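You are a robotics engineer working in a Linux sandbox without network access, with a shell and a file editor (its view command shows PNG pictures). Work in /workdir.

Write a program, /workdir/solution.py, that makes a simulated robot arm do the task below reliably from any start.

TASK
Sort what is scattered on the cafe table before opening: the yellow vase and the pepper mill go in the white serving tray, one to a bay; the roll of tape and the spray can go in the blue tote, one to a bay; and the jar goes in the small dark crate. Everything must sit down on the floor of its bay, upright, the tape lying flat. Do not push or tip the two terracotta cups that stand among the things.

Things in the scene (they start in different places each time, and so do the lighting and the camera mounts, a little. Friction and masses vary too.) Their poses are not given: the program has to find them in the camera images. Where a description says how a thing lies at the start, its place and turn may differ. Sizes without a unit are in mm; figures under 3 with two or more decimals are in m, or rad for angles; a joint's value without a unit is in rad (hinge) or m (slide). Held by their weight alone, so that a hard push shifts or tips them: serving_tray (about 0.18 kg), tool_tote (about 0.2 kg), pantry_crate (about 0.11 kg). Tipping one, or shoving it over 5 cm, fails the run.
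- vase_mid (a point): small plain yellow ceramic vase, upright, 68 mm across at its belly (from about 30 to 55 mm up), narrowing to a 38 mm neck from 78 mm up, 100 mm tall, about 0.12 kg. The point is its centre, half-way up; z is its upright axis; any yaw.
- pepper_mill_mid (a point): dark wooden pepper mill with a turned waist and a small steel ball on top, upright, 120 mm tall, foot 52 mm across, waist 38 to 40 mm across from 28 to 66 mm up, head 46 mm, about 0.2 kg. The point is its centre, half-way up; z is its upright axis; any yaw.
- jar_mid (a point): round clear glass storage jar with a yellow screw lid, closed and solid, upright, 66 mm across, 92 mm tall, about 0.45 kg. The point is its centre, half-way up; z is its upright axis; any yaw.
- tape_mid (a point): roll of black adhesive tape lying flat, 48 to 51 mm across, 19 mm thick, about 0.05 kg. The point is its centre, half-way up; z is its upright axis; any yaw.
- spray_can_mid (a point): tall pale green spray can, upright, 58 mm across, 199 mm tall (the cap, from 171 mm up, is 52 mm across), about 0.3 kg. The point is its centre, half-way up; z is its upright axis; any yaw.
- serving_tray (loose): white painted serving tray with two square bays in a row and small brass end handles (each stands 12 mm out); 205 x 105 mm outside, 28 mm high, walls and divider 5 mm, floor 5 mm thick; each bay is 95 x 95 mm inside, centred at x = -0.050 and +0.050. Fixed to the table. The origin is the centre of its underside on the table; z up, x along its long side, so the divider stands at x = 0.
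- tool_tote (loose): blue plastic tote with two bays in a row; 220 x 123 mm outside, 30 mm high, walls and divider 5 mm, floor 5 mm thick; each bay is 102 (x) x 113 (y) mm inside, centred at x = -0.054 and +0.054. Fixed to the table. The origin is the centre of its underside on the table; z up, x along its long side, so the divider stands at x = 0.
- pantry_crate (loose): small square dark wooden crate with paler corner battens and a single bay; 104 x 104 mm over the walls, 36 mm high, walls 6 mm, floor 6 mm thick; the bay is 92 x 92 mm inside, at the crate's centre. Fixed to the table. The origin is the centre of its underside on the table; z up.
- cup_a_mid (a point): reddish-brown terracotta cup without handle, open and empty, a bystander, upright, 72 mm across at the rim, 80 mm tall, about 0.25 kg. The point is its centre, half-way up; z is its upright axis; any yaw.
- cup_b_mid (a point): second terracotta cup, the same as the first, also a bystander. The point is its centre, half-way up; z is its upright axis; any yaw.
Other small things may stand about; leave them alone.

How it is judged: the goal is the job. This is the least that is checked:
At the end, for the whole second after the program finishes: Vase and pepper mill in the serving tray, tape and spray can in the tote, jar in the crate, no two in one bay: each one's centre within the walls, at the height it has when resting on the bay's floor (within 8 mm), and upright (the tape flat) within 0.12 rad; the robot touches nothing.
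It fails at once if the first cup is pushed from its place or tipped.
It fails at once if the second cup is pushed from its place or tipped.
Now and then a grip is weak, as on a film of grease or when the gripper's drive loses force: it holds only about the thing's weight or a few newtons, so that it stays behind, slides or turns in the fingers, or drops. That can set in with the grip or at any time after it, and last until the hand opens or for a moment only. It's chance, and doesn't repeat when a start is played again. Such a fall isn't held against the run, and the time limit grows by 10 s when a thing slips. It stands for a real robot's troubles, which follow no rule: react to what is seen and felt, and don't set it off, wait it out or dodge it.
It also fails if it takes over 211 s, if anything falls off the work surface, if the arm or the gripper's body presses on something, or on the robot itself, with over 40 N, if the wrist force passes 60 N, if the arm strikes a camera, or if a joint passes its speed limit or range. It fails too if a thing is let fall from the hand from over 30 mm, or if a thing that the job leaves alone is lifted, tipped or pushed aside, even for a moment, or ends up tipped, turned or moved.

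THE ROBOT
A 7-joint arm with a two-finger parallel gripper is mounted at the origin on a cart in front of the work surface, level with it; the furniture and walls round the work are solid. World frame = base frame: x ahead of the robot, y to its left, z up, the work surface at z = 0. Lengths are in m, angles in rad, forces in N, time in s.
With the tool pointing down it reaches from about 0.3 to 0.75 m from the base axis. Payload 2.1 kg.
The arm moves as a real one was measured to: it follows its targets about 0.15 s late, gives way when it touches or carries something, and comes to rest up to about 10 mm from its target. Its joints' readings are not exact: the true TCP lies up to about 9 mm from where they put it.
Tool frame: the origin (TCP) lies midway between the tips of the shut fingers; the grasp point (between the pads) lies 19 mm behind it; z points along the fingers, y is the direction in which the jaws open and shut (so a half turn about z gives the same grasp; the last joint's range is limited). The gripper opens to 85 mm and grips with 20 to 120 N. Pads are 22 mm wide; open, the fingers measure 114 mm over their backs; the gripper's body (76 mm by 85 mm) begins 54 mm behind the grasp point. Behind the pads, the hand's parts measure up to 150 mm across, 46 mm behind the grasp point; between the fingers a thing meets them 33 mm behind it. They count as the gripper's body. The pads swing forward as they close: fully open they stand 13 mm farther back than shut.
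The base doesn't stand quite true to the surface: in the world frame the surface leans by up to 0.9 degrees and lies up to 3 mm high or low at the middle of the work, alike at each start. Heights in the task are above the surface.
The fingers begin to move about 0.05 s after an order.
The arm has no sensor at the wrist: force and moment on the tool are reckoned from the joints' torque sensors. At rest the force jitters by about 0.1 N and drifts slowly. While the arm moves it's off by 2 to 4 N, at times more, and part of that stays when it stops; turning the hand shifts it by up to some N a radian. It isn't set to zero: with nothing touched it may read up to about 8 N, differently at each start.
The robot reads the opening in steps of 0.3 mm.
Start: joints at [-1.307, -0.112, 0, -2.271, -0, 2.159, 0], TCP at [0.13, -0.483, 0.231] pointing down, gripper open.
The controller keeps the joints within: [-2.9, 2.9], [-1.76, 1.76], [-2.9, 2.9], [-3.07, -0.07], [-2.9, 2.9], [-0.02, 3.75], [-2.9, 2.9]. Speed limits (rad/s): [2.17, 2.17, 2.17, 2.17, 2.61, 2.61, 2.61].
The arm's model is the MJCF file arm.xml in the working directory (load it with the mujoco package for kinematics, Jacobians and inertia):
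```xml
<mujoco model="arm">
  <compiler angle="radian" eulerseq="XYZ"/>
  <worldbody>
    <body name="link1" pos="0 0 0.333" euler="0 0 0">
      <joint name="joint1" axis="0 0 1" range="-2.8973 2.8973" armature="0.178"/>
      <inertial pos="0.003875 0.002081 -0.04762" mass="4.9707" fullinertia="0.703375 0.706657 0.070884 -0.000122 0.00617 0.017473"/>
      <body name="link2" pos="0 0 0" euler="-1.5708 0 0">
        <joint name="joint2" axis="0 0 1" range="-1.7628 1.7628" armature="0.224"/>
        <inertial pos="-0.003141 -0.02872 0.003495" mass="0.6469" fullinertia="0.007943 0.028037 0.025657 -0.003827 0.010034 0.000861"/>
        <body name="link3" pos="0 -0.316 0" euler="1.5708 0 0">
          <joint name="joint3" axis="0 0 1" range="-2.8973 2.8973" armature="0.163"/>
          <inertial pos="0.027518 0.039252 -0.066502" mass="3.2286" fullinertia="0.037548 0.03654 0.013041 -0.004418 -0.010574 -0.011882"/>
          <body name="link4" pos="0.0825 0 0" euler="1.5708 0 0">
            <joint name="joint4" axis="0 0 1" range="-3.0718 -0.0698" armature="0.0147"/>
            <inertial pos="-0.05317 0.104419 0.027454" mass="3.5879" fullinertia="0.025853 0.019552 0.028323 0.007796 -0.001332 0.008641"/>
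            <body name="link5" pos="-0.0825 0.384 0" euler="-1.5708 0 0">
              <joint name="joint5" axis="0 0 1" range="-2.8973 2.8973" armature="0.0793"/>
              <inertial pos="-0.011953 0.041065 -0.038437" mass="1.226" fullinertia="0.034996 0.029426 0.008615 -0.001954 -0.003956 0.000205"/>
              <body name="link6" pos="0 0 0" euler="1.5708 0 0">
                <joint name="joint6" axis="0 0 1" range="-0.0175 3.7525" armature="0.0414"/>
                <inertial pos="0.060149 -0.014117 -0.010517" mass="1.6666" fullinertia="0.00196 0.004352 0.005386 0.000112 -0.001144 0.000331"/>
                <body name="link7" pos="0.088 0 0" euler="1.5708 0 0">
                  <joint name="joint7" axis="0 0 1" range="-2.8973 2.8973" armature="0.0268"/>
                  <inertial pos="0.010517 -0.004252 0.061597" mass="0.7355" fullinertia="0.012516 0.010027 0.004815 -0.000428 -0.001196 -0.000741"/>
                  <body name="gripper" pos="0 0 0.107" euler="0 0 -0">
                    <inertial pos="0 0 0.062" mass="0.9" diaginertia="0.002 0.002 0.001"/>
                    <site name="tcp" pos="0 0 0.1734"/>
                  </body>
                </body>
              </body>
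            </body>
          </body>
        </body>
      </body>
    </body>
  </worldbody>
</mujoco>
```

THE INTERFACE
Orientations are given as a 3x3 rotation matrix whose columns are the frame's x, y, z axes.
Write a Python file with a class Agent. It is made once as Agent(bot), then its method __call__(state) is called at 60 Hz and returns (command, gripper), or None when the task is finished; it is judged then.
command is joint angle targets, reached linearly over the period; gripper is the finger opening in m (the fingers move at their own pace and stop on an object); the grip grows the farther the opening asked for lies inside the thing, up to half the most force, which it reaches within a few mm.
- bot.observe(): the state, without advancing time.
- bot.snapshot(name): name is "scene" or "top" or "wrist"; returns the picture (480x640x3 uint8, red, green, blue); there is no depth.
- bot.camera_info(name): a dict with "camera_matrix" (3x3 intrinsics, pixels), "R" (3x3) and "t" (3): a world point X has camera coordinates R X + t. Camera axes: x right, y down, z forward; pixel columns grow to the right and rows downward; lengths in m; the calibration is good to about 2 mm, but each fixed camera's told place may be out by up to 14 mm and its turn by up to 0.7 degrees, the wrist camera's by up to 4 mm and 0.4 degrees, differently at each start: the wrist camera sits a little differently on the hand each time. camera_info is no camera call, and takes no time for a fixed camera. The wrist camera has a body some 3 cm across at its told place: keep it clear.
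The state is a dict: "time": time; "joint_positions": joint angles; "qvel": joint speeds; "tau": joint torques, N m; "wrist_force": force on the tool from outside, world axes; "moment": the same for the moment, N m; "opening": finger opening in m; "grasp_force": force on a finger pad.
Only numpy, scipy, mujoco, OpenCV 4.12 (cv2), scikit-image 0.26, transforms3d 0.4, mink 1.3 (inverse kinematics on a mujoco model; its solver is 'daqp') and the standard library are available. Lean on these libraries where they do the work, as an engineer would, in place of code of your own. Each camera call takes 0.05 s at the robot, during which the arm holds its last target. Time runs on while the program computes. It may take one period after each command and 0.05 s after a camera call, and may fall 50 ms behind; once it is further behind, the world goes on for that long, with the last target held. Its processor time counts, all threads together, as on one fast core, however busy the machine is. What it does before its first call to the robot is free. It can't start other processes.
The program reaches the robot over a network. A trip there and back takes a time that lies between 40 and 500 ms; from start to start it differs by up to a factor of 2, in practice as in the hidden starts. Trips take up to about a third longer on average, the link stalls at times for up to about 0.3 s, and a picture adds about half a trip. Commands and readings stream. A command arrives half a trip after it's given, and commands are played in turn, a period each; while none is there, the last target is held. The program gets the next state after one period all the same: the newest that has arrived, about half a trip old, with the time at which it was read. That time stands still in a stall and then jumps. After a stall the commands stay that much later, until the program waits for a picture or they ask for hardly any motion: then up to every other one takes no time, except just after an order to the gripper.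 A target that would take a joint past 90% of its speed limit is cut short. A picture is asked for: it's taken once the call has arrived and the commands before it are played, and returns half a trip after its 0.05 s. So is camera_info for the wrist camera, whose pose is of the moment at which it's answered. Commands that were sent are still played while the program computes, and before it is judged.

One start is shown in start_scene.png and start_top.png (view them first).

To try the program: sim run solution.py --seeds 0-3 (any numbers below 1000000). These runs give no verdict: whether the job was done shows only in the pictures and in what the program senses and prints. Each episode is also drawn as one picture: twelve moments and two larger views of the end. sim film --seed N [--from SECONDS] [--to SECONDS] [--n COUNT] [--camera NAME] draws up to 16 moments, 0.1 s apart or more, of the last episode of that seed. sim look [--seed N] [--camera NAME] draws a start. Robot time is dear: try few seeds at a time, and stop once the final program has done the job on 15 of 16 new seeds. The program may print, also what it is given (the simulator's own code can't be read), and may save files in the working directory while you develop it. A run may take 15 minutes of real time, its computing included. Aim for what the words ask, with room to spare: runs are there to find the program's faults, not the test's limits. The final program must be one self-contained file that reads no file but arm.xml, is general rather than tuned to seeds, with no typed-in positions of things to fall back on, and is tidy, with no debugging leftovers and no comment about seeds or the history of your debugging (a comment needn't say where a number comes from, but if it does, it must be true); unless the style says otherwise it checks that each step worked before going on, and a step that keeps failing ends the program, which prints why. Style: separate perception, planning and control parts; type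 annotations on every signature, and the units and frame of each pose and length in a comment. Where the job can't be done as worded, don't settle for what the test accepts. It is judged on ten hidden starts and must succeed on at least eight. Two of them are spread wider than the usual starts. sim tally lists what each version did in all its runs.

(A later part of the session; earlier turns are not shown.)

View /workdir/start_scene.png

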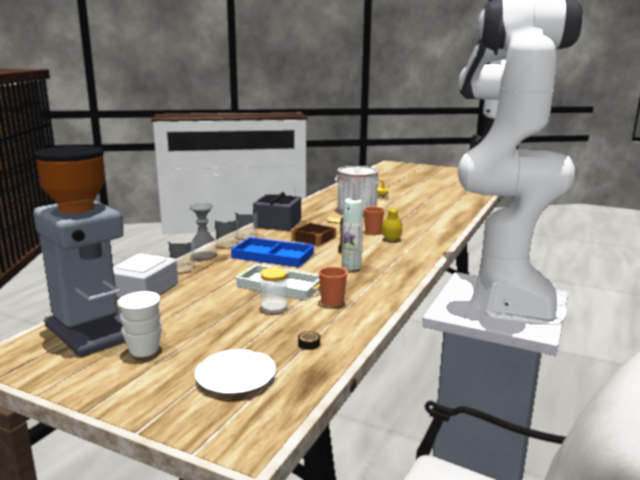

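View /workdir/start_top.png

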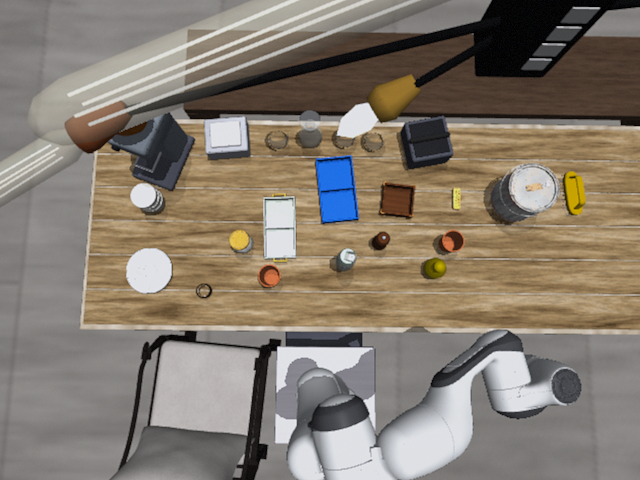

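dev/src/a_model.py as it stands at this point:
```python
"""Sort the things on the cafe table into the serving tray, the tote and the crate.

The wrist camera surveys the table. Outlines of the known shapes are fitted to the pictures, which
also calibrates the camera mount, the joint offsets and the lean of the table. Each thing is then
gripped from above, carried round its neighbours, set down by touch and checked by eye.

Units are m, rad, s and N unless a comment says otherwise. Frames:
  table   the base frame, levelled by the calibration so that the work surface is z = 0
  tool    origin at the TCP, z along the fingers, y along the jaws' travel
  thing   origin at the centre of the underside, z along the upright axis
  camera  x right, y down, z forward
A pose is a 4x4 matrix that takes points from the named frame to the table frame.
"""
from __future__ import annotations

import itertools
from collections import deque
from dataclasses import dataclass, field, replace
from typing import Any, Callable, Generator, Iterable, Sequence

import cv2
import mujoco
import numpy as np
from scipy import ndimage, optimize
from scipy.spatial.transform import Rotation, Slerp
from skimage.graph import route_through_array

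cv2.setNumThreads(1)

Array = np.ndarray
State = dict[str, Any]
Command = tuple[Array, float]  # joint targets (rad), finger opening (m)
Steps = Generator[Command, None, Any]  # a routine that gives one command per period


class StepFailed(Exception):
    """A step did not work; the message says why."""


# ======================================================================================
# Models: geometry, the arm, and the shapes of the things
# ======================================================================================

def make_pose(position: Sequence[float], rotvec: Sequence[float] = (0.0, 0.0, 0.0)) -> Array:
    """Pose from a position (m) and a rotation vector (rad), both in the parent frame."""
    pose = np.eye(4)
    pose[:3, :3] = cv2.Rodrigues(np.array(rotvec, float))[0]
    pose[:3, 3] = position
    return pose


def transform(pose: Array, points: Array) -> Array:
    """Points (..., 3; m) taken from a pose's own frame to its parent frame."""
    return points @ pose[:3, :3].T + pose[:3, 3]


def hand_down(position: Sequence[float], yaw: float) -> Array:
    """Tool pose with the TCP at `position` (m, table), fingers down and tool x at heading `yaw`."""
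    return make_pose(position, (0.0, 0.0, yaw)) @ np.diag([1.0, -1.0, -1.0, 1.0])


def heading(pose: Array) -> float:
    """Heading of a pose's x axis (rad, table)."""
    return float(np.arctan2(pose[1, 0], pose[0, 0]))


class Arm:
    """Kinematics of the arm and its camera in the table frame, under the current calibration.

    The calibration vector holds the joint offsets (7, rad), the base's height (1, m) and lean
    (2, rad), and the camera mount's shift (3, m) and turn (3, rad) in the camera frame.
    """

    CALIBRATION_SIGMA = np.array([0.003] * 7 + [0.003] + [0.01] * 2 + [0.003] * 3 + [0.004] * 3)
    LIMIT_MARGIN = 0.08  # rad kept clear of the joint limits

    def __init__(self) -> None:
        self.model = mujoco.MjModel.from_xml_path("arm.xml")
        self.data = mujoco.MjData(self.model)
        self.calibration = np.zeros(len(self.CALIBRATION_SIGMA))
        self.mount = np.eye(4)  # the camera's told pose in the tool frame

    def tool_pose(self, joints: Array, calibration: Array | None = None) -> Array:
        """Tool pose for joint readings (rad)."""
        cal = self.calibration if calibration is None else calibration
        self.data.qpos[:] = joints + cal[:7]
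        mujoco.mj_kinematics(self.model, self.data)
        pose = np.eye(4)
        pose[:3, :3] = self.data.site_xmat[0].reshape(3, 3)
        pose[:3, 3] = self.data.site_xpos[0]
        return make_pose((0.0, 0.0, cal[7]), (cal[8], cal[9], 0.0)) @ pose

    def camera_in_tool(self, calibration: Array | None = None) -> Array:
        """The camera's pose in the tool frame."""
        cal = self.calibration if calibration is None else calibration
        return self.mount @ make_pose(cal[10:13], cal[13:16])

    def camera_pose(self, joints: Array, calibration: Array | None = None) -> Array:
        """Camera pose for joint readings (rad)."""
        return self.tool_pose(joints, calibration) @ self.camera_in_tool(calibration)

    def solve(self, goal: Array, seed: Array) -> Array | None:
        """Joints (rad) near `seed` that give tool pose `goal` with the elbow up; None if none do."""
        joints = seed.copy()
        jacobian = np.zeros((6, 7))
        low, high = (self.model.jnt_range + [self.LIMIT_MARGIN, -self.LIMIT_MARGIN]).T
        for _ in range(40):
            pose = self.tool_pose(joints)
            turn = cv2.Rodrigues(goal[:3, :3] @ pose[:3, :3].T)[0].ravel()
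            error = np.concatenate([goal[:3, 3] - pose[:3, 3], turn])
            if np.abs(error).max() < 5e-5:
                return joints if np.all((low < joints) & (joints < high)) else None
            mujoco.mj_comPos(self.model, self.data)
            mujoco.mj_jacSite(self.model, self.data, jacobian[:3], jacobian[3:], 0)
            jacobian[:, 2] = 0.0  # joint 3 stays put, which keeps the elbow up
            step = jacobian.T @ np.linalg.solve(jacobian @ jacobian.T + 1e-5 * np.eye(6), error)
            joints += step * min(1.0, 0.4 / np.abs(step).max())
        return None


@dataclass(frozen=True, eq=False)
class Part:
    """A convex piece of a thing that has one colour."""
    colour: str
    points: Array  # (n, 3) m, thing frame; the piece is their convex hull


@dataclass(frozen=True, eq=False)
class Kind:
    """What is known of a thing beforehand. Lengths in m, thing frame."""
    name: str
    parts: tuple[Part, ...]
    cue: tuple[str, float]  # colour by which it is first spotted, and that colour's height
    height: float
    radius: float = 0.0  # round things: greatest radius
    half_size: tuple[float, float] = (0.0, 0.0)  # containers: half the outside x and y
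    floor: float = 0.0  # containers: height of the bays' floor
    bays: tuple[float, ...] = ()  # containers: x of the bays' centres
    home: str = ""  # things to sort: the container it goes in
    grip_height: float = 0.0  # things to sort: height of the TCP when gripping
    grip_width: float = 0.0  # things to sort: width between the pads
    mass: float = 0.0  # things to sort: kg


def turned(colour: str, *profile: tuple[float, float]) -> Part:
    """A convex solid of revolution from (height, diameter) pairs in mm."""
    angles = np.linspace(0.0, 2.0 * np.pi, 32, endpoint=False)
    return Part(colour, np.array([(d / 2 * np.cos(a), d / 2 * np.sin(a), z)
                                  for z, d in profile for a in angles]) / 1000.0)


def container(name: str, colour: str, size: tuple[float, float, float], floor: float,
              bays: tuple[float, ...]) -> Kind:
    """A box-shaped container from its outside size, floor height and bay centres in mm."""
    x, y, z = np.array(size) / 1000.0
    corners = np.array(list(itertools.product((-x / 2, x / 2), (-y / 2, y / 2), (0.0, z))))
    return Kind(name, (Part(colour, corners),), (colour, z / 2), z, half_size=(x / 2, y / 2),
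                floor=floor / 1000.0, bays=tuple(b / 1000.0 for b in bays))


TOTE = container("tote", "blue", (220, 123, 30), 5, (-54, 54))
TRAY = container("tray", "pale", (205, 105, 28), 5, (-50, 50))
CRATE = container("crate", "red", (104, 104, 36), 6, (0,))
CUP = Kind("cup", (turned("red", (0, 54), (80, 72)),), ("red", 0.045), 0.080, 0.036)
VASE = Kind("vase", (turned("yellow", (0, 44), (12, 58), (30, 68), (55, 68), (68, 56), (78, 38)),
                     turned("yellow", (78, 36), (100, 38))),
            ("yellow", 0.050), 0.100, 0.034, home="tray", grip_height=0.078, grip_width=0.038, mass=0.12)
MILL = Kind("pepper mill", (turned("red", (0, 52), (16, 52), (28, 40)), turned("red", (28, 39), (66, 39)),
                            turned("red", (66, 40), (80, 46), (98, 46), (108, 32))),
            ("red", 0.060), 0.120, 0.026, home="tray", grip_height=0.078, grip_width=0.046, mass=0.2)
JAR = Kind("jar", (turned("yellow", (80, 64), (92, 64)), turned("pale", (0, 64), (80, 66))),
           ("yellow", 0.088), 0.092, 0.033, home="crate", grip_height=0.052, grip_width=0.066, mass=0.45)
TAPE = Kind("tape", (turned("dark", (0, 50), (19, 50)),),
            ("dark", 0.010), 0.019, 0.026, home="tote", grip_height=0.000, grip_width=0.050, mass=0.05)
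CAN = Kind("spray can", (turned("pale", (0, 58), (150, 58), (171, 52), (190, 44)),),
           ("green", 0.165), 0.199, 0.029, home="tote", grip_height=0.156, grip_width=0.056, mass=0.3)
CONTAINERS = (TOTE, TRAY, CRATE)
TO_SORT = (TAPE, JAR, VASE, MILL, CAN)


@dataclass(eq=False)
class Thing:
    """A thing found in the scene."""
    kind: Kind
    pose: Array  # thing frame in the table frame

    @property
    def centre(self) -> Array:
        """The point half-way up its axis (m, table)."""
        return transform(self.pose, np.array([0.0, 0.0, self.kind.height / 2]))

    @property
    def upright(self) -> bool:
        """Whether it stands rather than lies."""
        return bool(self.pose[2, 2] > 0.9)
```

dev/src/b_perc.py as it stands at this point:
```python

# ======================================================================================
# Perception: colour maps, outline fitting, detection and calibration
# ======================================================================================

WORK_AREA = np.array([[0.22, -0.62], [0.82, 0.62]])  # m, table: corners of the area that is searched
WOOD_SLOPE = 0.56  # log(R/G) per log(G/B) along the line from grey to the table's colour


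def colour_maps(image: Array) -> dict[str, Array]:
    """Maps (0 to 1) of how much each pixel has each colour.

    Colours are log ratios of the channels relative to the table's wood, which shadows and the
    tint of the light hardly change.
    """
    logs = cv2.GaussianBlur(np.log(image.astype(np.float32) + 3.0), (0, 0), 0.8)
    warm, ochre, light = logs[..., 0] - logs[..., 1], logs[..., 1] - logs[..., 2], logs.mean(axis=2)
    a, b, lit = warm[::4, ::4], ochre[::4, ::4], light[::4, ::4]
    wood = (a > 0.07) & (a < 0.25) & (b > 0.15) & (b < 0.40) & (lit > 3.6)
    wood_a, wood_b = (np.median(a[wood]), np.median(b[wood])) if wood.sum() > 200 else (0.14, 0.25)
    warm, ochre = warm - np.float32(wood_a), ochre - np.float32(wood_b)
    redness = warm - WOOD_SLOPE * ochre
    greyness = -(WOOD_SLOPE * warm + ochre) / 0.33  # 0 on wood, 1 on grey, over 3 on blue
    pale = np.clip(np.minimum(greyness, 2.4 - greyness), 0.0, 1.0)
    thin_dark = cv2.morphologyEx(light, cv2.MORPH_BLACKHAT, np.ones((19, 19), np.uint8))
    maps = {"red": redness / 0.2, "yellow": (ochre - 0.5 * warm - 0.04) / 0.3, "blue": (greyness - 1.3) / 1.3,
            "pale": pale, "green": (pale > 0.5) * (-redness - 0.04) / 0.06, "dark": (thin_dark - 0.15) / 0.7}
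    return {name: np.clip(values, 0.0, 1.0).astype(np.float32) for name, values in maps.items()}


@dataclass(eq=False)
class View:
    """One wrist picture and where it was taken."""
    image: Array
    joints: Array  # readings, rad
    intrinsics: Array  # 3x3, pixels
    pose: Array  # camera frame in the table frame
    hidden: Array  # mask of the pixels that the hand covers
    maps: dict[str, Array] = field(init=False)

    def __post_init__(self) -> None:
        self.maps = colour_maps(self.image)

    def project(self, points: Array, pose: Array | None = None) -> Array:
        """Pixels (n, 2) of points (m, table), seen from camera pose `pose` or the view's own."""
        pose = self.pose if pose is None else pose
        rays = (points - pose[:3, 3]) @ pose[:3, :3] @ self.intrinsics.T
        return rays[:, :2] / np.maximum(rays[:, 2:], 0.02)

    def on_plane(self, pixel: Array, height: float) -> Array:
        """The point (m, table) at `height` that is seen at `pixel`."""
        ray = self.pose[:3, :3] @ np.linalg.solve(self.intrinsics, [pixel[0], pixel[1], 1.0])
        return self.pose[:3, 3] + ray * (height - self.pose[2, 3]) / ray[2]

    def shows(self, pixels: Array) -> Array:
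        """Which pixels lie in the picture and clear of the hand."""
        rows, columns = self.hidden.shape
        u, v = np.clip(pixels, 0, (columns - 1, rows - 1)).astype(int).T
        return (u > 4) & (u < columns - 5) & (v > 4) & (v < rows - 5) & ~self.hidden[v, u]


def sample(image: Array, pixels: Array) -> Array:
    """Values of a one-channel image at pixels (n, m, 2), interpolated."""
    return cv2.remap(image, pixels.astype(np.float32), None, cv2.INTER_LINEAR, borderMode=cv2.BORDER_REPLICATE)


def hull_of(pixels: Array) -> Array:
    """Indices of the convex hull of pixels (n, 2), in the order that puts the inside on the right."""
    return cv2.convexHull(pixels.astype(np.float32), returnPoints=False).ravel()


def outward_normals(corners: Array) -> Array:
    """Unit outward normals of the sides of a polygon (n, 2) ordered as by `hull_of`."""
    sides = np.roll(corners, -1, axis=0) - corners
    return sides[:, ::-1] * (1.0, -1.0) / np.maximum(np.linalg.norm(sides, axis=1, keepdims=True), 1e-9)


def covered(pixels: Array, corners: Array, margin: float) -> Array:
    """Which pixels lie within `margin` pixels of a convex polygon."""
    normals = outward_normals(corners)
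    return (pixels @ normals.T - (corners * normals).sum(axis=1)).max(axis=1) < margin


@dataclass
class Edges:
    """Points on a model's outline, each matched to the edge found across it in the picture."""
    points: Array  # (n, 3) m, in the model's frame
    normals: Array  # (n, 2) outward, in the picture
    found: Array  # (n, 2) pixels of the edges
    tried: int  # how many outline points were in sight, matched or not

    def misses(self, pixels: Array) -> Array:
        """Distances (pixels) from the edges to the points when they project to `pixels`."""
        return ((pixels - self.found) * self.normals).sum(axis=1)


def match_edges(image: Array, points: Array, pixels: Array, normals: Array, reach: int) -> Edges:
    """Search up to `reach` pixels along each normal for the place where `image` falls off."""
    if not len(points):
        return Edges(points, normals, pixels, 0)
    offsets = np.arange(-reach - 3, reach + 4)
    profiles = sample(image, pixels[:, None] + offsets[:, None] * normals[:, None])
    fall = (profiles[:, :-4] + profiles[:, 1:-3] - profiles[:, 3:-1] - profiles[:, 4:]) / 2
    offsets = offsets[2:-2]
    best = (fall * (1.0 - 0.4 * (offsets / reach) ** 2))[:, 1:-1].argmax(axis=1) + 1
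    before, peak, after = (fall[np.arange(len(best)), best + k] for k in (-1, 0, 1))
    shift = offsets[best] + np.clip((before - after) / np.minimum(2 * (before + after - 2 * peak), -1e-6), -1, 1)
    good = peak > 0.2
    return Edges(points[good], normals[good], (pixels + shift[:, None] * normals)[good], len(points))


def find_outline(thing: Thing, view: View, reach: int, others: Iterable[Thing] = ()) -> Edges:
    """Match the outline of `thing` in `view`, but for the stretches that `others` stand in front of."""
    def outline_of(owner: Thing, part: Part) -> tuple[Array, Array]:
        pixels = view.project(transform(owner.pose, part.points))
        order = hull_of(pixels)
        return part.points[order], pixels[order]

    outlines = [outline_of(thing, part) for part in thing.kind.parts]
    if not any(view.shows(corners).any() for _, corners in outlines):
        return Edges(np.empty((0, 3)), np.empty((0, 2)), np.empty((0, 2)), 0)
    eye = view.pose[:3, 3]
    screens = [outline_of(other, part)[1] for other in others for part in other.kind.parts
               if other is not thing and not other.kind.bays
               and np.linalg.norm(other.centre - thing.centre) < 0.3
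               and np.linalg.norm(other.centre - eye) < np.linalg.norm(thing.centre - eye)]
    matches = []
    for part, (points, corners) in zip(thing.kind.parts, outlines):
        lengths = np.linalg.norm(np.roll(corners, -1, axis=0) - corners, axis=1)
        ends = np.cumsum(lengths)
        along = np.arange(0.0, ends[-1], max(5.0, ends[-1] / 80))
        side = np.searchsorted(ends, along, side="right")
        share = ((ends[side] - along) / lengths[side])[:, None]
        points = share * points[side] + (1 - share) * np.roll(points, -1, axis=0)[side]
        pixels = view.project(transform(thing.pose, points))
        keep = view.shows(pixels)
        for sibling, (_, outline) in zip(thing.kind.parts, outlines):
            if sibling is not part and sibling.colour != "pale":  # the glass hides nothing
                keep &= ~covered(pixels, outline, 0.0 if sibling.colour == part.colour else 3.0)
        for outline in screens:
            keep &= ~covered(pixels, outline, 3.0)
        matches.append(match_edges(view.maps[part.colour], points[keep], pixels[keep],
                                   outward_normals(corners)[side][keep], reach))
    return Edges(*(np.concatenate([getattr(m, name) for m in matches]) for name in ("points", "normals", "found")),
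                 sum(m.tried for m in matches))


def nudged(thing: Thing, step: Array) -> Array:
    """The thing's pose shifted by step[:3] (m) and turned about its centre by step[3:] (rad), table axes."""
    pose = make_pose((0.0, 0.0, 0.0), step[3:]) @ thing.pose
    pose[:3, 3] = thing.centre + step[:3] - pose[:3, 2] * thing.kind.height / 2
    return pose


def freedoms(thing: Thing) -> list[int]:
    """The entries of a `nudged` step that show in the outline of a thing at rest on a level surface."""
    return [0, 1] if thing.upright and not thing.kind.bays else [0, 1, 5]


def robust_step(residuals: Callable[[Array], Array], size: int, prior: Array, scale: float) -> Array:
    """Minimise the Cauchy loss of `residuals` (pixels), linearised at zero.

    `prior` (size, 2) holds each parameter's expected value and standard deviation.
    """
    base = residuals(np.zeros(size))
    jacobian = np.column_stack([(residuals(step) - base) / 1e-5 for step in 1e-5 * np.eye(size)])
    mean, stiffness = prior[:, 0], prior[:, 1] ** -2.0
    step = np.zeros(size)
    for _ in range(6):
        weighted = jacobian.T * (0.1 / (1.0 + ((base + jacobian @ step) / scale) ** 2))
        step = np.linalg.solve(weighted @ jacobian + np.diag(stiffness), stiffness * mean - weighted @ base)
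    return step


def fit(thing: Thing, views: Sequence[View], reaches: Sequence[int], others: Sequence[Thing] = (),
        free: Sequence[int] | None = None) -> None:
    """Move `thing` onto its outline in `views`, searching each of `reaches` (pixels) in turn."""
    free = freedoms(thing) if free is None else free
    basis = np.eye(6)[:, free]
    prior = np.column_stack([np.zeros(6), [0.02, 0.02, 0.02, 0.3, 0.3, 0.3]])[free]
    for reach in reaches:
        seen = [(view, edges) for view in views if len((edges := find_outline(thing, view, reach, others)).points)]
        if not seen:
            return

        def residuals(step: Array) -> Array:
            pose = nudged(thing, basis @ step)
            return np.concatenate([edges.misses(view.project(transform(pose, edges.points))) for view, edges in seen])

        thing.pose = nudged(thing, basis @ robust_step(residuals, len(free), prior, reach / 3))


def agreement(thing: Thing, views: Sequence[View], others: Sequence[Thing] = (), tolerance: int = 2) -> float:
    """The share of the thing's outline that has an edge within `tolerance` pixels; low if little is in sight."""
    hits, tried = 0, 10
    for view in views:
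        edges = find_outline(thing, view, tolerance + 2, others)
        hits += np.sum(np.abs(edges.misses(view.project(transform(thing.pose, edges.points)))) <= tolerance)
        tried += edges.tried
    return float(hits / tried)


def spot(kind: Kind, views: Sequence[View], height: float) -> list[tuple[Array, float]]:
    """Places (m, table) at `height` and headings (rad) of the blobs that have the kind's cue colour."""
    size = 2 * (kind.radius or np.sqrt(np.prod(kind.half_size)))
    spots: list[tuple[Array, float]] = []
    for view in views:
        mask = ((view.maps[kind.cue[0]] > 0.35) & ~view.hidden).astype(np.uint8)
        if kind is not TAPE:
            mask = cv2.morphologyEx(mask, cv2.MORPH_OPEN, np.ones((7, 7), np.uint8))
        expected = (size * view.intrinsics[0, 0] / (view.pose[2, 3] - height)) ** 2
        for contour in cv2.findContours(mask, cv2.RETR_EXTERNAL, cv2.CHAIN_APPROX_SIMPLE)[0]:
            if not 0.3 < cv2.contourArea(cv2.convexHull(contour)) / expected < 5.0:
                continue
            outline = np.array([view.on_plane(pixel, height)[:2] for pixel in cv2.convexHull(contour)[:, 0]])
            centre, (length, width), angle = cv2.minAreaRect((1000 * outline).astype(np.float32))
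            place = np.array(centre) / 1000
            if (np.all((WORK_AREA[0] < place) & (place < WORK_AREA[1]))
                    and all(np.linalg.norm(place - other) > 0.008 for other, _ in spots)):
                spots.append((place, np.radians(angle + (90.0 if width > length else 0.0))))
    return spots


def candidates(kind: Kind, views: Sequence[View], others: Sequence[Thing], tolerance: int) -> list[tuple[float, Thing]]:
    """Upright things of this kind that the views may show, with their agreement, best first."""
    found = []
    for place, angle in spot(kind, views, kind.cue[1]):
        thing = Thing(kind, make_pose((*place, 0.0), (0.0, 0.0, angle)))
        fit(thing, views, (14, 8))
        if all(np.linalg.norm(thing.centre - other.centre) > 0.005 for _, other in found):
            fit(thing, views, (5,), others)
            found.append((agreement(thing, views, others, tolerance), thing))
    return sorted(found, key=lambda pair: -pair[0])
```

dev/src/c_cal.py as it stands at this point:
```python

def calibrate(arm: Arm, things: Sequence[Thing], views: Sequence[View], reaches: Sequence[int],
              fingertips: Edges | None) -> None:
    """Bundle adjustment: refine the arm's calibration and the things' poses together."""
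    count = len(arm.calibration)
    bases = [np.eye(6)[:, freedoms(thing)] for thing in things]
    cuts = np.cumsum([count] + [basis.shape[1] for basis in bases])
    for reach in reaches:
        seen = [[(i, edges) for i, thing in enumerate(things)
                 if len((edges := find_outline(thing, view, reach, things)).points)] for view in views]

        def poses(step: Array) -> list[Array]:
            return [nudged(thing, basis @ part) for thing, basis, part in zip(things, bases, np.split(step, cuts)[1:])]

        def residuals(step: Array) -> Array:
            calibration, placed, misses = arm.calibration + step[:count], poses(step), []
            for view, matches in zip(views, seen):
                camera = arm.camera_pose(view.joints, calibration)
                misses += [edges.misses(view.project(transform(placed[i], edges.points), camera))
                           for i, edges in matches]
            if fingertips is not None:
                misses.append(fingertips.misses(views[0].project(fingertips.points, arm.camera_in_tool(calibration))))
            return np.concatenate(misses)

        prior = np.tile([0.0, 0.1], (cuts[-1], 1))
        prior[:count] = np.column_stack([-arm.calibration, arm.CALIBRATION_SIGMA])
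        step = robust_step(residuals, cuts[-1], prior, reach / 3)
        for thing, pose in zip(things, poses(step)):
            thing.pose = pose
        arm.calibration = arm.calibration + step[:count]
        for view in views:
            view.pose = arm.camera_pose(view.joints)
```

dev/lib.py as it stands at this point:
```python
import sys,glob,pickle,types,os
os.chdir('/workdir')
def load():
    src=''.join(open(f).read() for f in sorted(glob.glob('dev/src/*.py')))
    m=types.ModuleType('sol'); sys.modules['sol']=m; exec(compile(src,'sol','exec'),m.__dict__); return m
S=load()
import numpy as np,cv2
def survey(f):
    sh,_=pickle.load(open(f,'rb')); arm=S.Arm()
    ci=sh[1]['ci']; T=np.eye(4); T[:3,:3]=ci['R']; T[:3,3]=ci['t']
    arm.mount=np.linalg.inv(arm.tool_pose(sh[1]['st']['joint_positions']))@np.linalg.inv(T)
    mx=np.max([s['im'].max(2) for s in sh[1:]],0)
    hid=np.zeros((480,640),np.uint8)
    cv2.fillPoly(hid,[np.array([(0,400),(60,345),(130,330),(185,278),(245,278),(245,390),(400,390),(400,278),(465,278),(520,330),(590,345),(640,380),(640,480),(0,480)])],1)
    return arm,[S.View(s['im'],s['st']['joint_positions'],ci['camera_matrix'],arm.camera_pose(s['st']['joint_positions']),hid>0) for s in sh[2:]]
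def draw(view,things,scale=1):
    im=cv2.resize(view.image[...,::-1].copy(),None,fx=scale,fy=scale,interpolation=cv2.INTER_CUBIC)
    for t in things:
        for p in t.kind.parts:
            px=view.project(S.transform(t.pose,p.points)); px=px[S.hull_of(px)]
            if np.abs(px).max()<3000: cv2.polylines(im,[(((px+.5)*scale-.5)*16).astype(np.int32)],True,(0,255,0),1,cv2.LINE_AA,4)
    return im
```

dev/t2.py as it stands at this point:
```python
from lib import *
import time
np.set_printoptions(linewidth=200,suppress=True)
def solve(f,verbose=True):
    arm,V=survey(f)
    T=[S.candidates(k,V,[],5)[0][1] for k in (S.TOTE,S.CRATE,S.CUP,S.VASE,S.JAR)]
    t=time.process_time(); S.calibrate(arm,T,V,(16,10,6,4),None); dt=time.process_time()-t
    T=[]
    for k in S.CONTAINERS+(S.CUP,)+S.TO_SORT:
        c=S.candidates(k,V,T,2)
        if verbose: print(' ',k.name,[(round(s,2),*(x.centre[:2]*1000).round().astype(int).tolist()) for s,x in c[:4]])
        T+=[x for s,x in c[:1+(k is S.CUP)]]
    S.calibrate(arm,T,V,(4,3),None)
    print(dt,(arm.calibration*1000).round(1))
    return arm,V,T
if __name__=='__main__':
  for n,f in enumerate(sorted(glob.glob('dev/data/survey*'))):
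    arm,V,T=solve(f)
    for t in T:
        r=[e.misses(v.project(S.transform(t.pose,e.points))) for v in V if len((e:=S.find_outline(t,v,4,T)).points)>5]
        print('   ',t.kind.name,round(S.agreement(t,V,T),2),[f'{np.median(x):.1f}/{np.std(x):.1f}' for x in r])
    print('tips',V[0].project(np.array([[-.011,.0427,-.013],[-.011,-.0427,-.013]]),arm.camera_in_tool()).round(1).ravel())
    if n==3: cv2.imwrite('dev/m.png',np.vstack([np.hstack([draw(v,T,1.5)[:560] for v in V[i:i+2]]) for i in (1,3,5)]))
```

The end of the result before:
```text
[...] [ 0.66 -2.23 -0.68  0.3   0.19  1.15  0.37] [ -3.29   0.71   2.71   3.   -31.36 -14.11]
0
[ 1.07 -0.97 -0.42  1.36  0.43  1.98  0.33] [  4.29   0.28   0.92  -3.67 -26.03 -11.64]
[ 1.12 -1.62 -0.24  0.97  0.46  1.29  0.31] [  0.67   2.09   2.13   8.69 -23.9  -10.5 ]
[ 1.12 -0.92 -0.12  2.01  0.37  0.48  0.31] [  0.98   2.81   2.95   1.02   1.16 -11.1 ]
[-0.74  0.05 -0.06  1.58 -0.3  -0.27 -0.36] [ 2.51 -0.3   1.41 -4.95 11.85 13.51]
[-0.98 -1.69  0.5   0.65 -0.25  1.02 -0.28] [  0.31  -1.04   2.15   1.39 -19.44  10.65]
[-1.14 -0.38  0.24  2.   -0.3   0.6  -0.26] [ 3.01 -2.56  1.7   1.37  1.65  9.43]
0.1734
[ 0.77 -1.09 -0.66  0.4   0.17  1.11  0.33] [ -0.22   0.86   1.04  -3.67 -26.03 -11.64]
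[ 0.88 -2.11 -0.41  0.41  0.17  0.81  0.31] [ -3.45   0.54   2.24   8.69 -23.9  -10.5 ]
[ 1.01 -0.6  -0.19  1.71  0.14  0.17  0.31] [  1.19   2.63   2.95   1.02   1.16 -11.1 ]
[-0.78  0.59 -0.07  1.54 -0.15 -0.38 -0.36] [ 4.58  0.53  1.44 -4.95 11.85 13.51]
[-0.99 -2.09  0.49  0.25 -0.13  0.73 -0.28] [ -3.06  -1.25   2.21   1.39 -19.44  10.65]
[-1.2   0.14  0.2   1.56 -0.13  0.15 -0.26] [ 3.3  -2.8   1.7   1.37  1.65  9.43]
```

```bash
cd /workdir; python - <<'EOF'
import re
p='dev/src/a_model.py'; s=open(p).read()
s=s.replace('''A pose is a 4x4 matrix that takes points from the named frame to the table frame.
''','''A pose is a 4x4 matrix that takes points from the named frame to the table frame.
A stance is a tool pose with level jaws, written (x, y, z, yaw, pitch): the TCP in the table frame,
the heading of tool x (not wrapped, as the last joint is not) and the hand's tilt about the jaw axis.
''')
s=s.replace('''def hand_down(position: Sequence[float], yaw: float) -> Array:
    """Tool pose with the TCP at `position` (m, table), fingers down and tool x at heading `yaw`."""
    return make_pose(position, (0.0, 0.0, yaw)) @ np.diag([1.0, -1.0, -1.0, 1.0])
''','''def stance_pose(stance: Array) -> Array:
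    """Tool pose of a stance; at zero pitch the fingers point down."""
    return (make_pose(stance[:3], (0.0, 0.0, stance[3])) @ make_pose((0.0, 0.0, 0.0), (0.0, stance[4], 0.0))
            @ np.diag([1.0, -1.0, -1.0, 1.0]))


def at_height(stance: Array, height: float) -> Array:
    """The same stance with the TCP at `height` (m, table)."""
    return np.array([stance[0], stance[1], height, stance[3], stance[4]])


def pose_error(goal: Array, pose: Array) -> Array:
    """The shift (m) and rotation vector (rad), in table axes, that take `pose` to `goal`."""
    return np.concatenate([goal[:3, 3] - pose[:3, 3], cv2.Rodrigues(goal[:3, :3] @ pose[:3, :3].T)[0].ravel()])
''')
s=s.replace('''            pose = self.tool_pose(joints)
            turn = cv2.Rodrigues(goal[:3, :3] @ pose[:3, :3].T)[0].ravel()
            error = np.concatenate([goal[:3, 3] - pose[:3, 3], turn])
''','''            error = pose_error(goal, self.tool_pose(joints))
''')
s=s.replace("[0.003] * 7 + [0.003]","[0.005] * 7 + [0.003]")
s=s.replace("from scipy import ndimage, optimize\nfrom scipy.spatial.transform import Rotation, Slerp\n","from scipy import ndimage\n")
s=s.replace("grip_height=0.078, grip_width=0.038","grip_height=0.080, grip_width=0.038").replace("grip_height=0.000","grip_height=0.002")
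s=s.replace('''    cue: tuple[str, float]  # colour by which it is first spotted, and that colour's height
''','''    cues: tuple[tuple[str, float], ...]  # colours by which it is first spotted, each with its height
''')
s=s.replace('(colour, z / 2), z,','((colour, z / 2),), z,')
s=re.sub(r'\("(red|yellow|dark)", (0\.\d+)\), ',r'(("\1", \2),), ',s)
s=s.replace('("green", 0.165), 0.199, 0.029, home','(("green", 0.165), ("pale", 0.120)), 0.199, 0.029,\n           home')
open(p,'w').write(s)

p='dev/src/b_perc.py'; s=open(p).read()
s=s.replace('''    wood_a, wood_b = (np.median(a[wood]), np.median(b[wood])) if wood.sum() > 200 else (0.14, 0.25)
    warm, ochre = warm - np.float32(wood_a), ochre - np.float32(wood_b)
''','''    if wood.sum() < 200:
        raise StepFailed("the wrist camera sees no table")
    warm, ochre = warm - np.median(a[wood]), ochre - np.median(b[wood])
''')
s=s.replace('''    pale = np.clip(np.minimum(greyness, 2.4 - greyness), 0.0, 1.0)
''','''    not_black = (light - np.median(lit[wood]) + 1.3) / 0.3
    pale = np.minimum(np.minimum(greyness, 2.4 - greyness), not_black)
''')
s=s.replace('''"dark": (thin_dark - 0.15) / 0.7}''','''"dark": (thin_dark - 0.15) / 0.7,
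            "not wood": np.maximum(np.abs(redness) / 0.14, np.abs(greyness) / 0.9)}''')
i=s.index("def spot(")
s=s[:i]+'''def spot(kind: Kind, views: Sequence[View], colour: str, height: float) -> list[tuple[Array, float]]:
    """Places (m, table) at `height` and headings (rad) of the blobs of `colour` about the kind's size."""
    size = 2 * (kind.radius or np.sqrt(np.prod(kind.half_size)))
    spots: list[tuple[Array, float]] = []
    for view in views:
        strength = view.maps[colour] if kind is TAPE else cv2.blur(view.maps[colour], (11, 11))
        mask = ((strength > (0.3 if kind is TAPE else 0.45)) & ~view.hidden).astype(np.uint8)
        expected = (size * view.intrinsics[0, 0] / (view.pose[2, 3] - height)) ** 2
        for contour in cv2.findContours(mask, cv2.RETR_EXTERNAL, cv2.CHAIN_APPROX_SIMPLE)[0]:
            hull = cv2.convexHull(contour)
            if not 0.3 < cv2.contourArea(hull) / expected < 5.0:
                continue
            outline = np.array([view.on_plane(pixel, height)[:2] for pixel in hull[:, 0]])
            centre, (length, width), angle = cv2.minAreaRect((1000 * outline).astype(np.float32))
            place = np.array(centre) / 1000
            if (np.all((WORK_AREA[0] < place) & (place < WORK_AREA[1]))
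                    and all(np.linalg.norm(place - other) > 0.008 for other, _ in spots)):
                spots.append((place, np.radians(angle + (90.0 if width > length else 0.0))))
    return spots


def candidates(kind: Kind, views: Sequence[View], others: Sequence[Thing], tolerance: int) -> list[tuple[float, Thing]]:
    """Things of this kind that may stand on the table clear of `others`, with their agreement, best first."""
    found: list[tuple[float, Thing]] = []
    for place, angle in itertools.chain.from_iterable(spot(kind, views, *cue) for cue in kind.cues):
        thing = Thing(kind, make_pose((*place, 0.0), (0.0, 0.0, angle)))
        fit(thing, views, (14, 8))
        if (all(np.linalg.norm(thing.centre - other.centre) > 0.005 for _, other in found)
                and all(np.linalg.norm((thing.centre - other.centre)[:2]) > 0.04 for other in others)):
            fit(thing, views, (5,), others)
            found.append((agreement(thing, views, others, tolerance), thing))
    return sorted(found, key=lambda pair: -pair[0])

'''
open(p,'w').write(s)

p='dev/src/c_cal.py'; s=open(p).read()
s=s.replace(''',
              fingertips: Edges | None) -> None:''',''') -> None:''')
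s=s.replace('''            if fingertips is not None:
                misses.append(fingertips.misses(views[0].project(fingertips.points, arm.camera_in_tool(calibration))))
''','')
s+='''
def hand_mask(images: Sequence[Array]) -> Array:
    """Pixels that the open hand covers: those that stay dark in every picture, and all below them."""
    brightest = cv2.blur(np.max([image.max(axis=2) for image in images], axis=0), (3, 3))
    dark = (brightest < 0.55 * np.median(brightest[:len(brightest) // 2])).astype(np.uint8)
    dark[:len(dark) // 2] = 0
    dark = cv2.dilate(cv2.morphologyEx(dark, cv2.MORPH_OPEN, np.ones((5, 5), np.uint8)), np.ones((19, 25), np.uint8))
    return np.maximum.accumulate(dark, axis=0) > 0


def recognise(arm: Arm, views: Sequence[View]) -> tuple[list[Thing], list[str]]:
    """Calibrate `arm` on the survey; return the things found and the names of those not found."""
    landmarks: list[Thing] = []
    for kind in (TOTE, CRATE, CUP, VASE, JAR):
        landmarks += [thing for _, thing in candidates(kind, views, landmarks, 5)[:1]]
    calibrate(arm, landmarks, views, (16, 10, 6, 4))
    things: list[Thing] = []
    missing = []
    for kind in (*CONTAINERS, CUP, CUP, VASE, JAR, MILL, CAN, TAPE):
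        found = candidates(kind, views, things, 2)
        if found and found[0][0] >= MIN_AGREEMENT:
            things.append(found[0][1])
        else:
            missing.append(kind.name)
    calibrate(arm, things, views, (4, 3))
    return things, missing


def find_clutter(views: Sequence[View], things: Sequence[Thing]) -> Array:
    """Tops (n, 3; m, table) of the grid cells on which something unknown stands, by space carving."""
    heights = np.arange(0.005, 0.40, 0.015)
    voxels = np.concatenate([np.column_stack([CELLS, np.full(len(CELLS), z)]) for z in heights])
    empty, solid = np.zeros((2, len(voxels)), bool)
    for view in views:
        strange = cv2.medianBlur((view.maps["not wood"] > 0.5).astype(np.uint8), 9)
        known = np.zeros_like(strange)
        for thing in things:
            for part in thing.kind.parts:
                pixels = view.project(transform(thing.pose, part.points))
                cv2.fillConvexPoly(known, pixels[hull_of(pixels)].astype(np.int32), 1)
        known = cv2.dilate(known, np.ones((27, 27), np.uint8))
        pixels = view.project(voxels)
        shown = np.flatnonzero(view.shows(pixels))
        u, v = pixels[shown].astype(int).T
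        empty[shown] |= (strange[v, u] == 0) & (known[v, u] == 0)
        solid[shown] |= (strange[v, u] > 0) & (known[v, u] == 0)
    layers = np.cumprod((solid & ~empty).reshape(len(heights), -1), axis=0).sum(axis=0)
    taken = ndimage.binary_opening((layers > 0).reshape(GRID_SHAPE), np.ones((2, 2))).ravel()
    return np.column_stack([CELLS[taken], heights[layers[taken] - 1] + 0.01])


def rest_height(place: Array, things: Sequence[Thing]) -> float:
    """Height (m, table) of what is underfoot at `place` (m, table): a container's floor or the table."""
    for box in things:
        if box.kind.bays and np.all(np.abs(box.pose[:2, :2].T @ (place[:2] - box.pose[:2, 3])) < box.kind.half_size):
            return box.kind.floor
    return 0.0


def find_fallen(kind: Kind, views: Sequence[View], others: Sequence[Thing]) -> tuple[float, Thing | None]:
    """The best match for a thing that may be standing, leaning or lying anywhere, with its agreement."""
    guesses = []
    for colour, height in kind.cues:
        for place, _ in spot(kind, views, colour, height):
            guesses.append(Thing(kind, make_pose((*place, rest_height(place, others)))))
        for place, angle in spot(kind, views, colour, kind.radius + 0.005):
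            turns = np.arange(8) * np.pi / 4 if kind in (JAR, TAPE) else (0.0, np.pi)
            for turn, tilt in itertools.product(turns, (np.pi / 2, np.pi / 3)):
                pose = make_pose((0.0, 0.0, 0.0), (0.0, 0.0, angle + turn)) @ make_pose((0.0, 0.0, 0.0), (0.0, tilt, 0.0))
                pose[:2, 3] = place - height * pose[:2, 2]
                pose[2, 3] = kind.radius * np.sin(tilt) + rest_height(place, others)
                guesses.append(Thing(kind, pose))
    for guess in guesses:
        fit(guess, views, (16, 9), others)
    ranked = sorted(guesses, key=lambda guess: -agreement(guess, views, others, 4))[:8]
    scored = []
    for guess in ranked:
        if guess.upright:
            guess.pose[2, 3] = rest_height(guess.centre, others)
            fit(guess, views, (5, 3), others)
            scored.append((agreement(guess, views, others) + 0.05, Thing(kind, guess.pose)))
        fit(guess, views, (12, 8, 5, 4, 3), others, range(6))
        if not guess.upright:
            scored.append((agreement(guess, views, others), guess))
    return max(scored, key=lambda pair: pair[0], default=(0.0, None))

'''
open(p,'w').write(s)
p='dev/src/b_perc.py'; s=open(p).read()
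s=s.replace('''WOOD_SLOPE =''','''CELL = 0.01  # m, side of a cell of the grid over the work area
GRID_SHAPE = tuple(np.round((WORK_AREA[1] - WORK_AREA[0]) / CELL).astype(int) + 1)
CELLS = WORK_AREA[0] + CELL * np.indices(GRID_SHAPE).reshape(2, -1).T  # m, table: the cells' centres
MIN_AGREEMENT = 0.45  # share of an outline that must be seen for the thing to count as there
WOOD_SLOPE =''').replace("[0.82, 0.62]","[0.86, 0.62]")
open(p,'w').write(s)
p='dev/src/a_model.py'; s=open(p).read()
s=s.replace("self.pose[2, 2] > 0.9","self.pose[2, 2] > np.cos(0.1)").replace("stands rather than lies","stands rather than leans or lies")
open(p,'w').write(s)
s=open('dev/lib.py').read()
i=s.index("    mx=np.max"); j=s.index("    return arm,[")
s=s[:i]+"    hid=S.hand_mask([s['im'] for s in sh[1:]])\n"+s[j:]
open('dev/lib.py','w').write(s)
EOF
cat > dev/t2.py <<'EOF'
from lib import *
import time
np.set_printoptions(linewidth=200,suppress=True)
out=[];hm=[]
for n,f in enumerate(sorted(glob.glob('dev/data/survey*'))):
    arm,V=survey(f); t=time.process_time(); T,miss=S.recognise(arm,V); t1=time.process_time(); C=S.find_clutter(V,T)
    print(miss,round(t1-t,2),round(time.process_time()-t1,2),(arm.calibration*1e3).round(1),[round(S.agreement(t,V,T),2) for t in T])
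    H=np.zeros(S.GRID_SHAPE); ij=np.round((C[:,:2]-S.WORK_AREA[0])/S.CELL).astype(int); H[ij[:,0],ij[:,1]]=C[:,2]+.03
    im=cv2.resize(cv2.applyColorMap((H/.45*255).astype(np.uint8),cv2.COLORMAP_JET),None,fx=5,fy=5,interpolation=cv2.INTER_NEAREST)
    for t in T:
        for p in t.kind.parts:
            px=((S.transform(t.pose,p.points)[:,:2]-S.WORK_AREA[0])/S.CELL*5+2.5)[:,::-1]; cv2.polylines(im,[px[S.hull_of(px)].astype(np.int32)],True,(255,255,255))
    out.append(im[::-1,::-1]); x=V[2].image[...,::-1].copy(); x[V[2].hidden,2]=150; hm.append(x[220:,:625])
cv2.imwrite('dev/m.png',np.vstack([np.hstack(out[:3]),np.hstack(out[3:]),np.hstack(hm[:3]),np.hstack(hm[3:])]))
EOF
OMP_NUM_THREADS=1 python dev/t2.py
```

View /workdir/dev/m.png

```text
[] 1.09 0.09 [ 0.1  3.4 -5.9 -6.3 10.  -6.8 -9.9  0.7 -2.6  0.6  2.5 -2.5 -1.4  1.   2.1 -6.3] [0.96, 0.95, 0.78, 0.94, 0.93, 0.91, 0.84, 0.79, 0.72, 0.91]
[] 0.83 0.09 [ -0.    2.4  -7.7  -6.9  10.2  -6.9 -11.3   0.4  -7.4   0.9  -0.5  -1.5  -0.3  -0.    3.5  -6.4] [0.95, 0.89, 0.93, 0.94, 0.88, 0.92, 0.89, 0.76, 0.79, 0.87]
[] 0.97 0.09 [ 0.2  4.1 -4.9 -6.2 10.7 -7.4 -8.9  1.4 -3.7 -3.6 -0.7 -0.7 -1.5  0.5  3.  -5. ] [0.97, 0.93, 0.91, 0.95, 0.92, 0.87, 0.88, 0.92, 0.76, 0.86]
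[] 1.07 0.09 [ -0.    3.8  -5.1  -6.4  10.7  -7.1 -12.4   0.9  -5.6  -0.3  -0.3  -3.2  -2.    1.3  -1.8  -8.8] [0.97, 0.95, 0.89, 0.91, 0.91, 0.92, 0.87, 0.9, 0.77, 0.68]
[] 0.81 0.08 [ 0.   3.  -8.2 -6.   6.6 -7.2 -9.8  1.2 -2.  -0.9 -0.8  1.4 -0.7 -0.3  0.4 -6.3] [0.97, 0.96, 0.91, 0.9, 0.91, 0.84, 0.91, 0.84, 0.89, 0.91]
[] 0.94 0.08 [ 0.   4.  -0.9 -7.1 10.8 -7.  -9.7  0.1 -9.4 -0.  -1.8 -2.  -0.5  1.2  2.9 -5.4] [0.96, 0.86, 0.91, 0.86, 0.93, 0.76, 0.91, 0.85, 0.85, 0.94]
```

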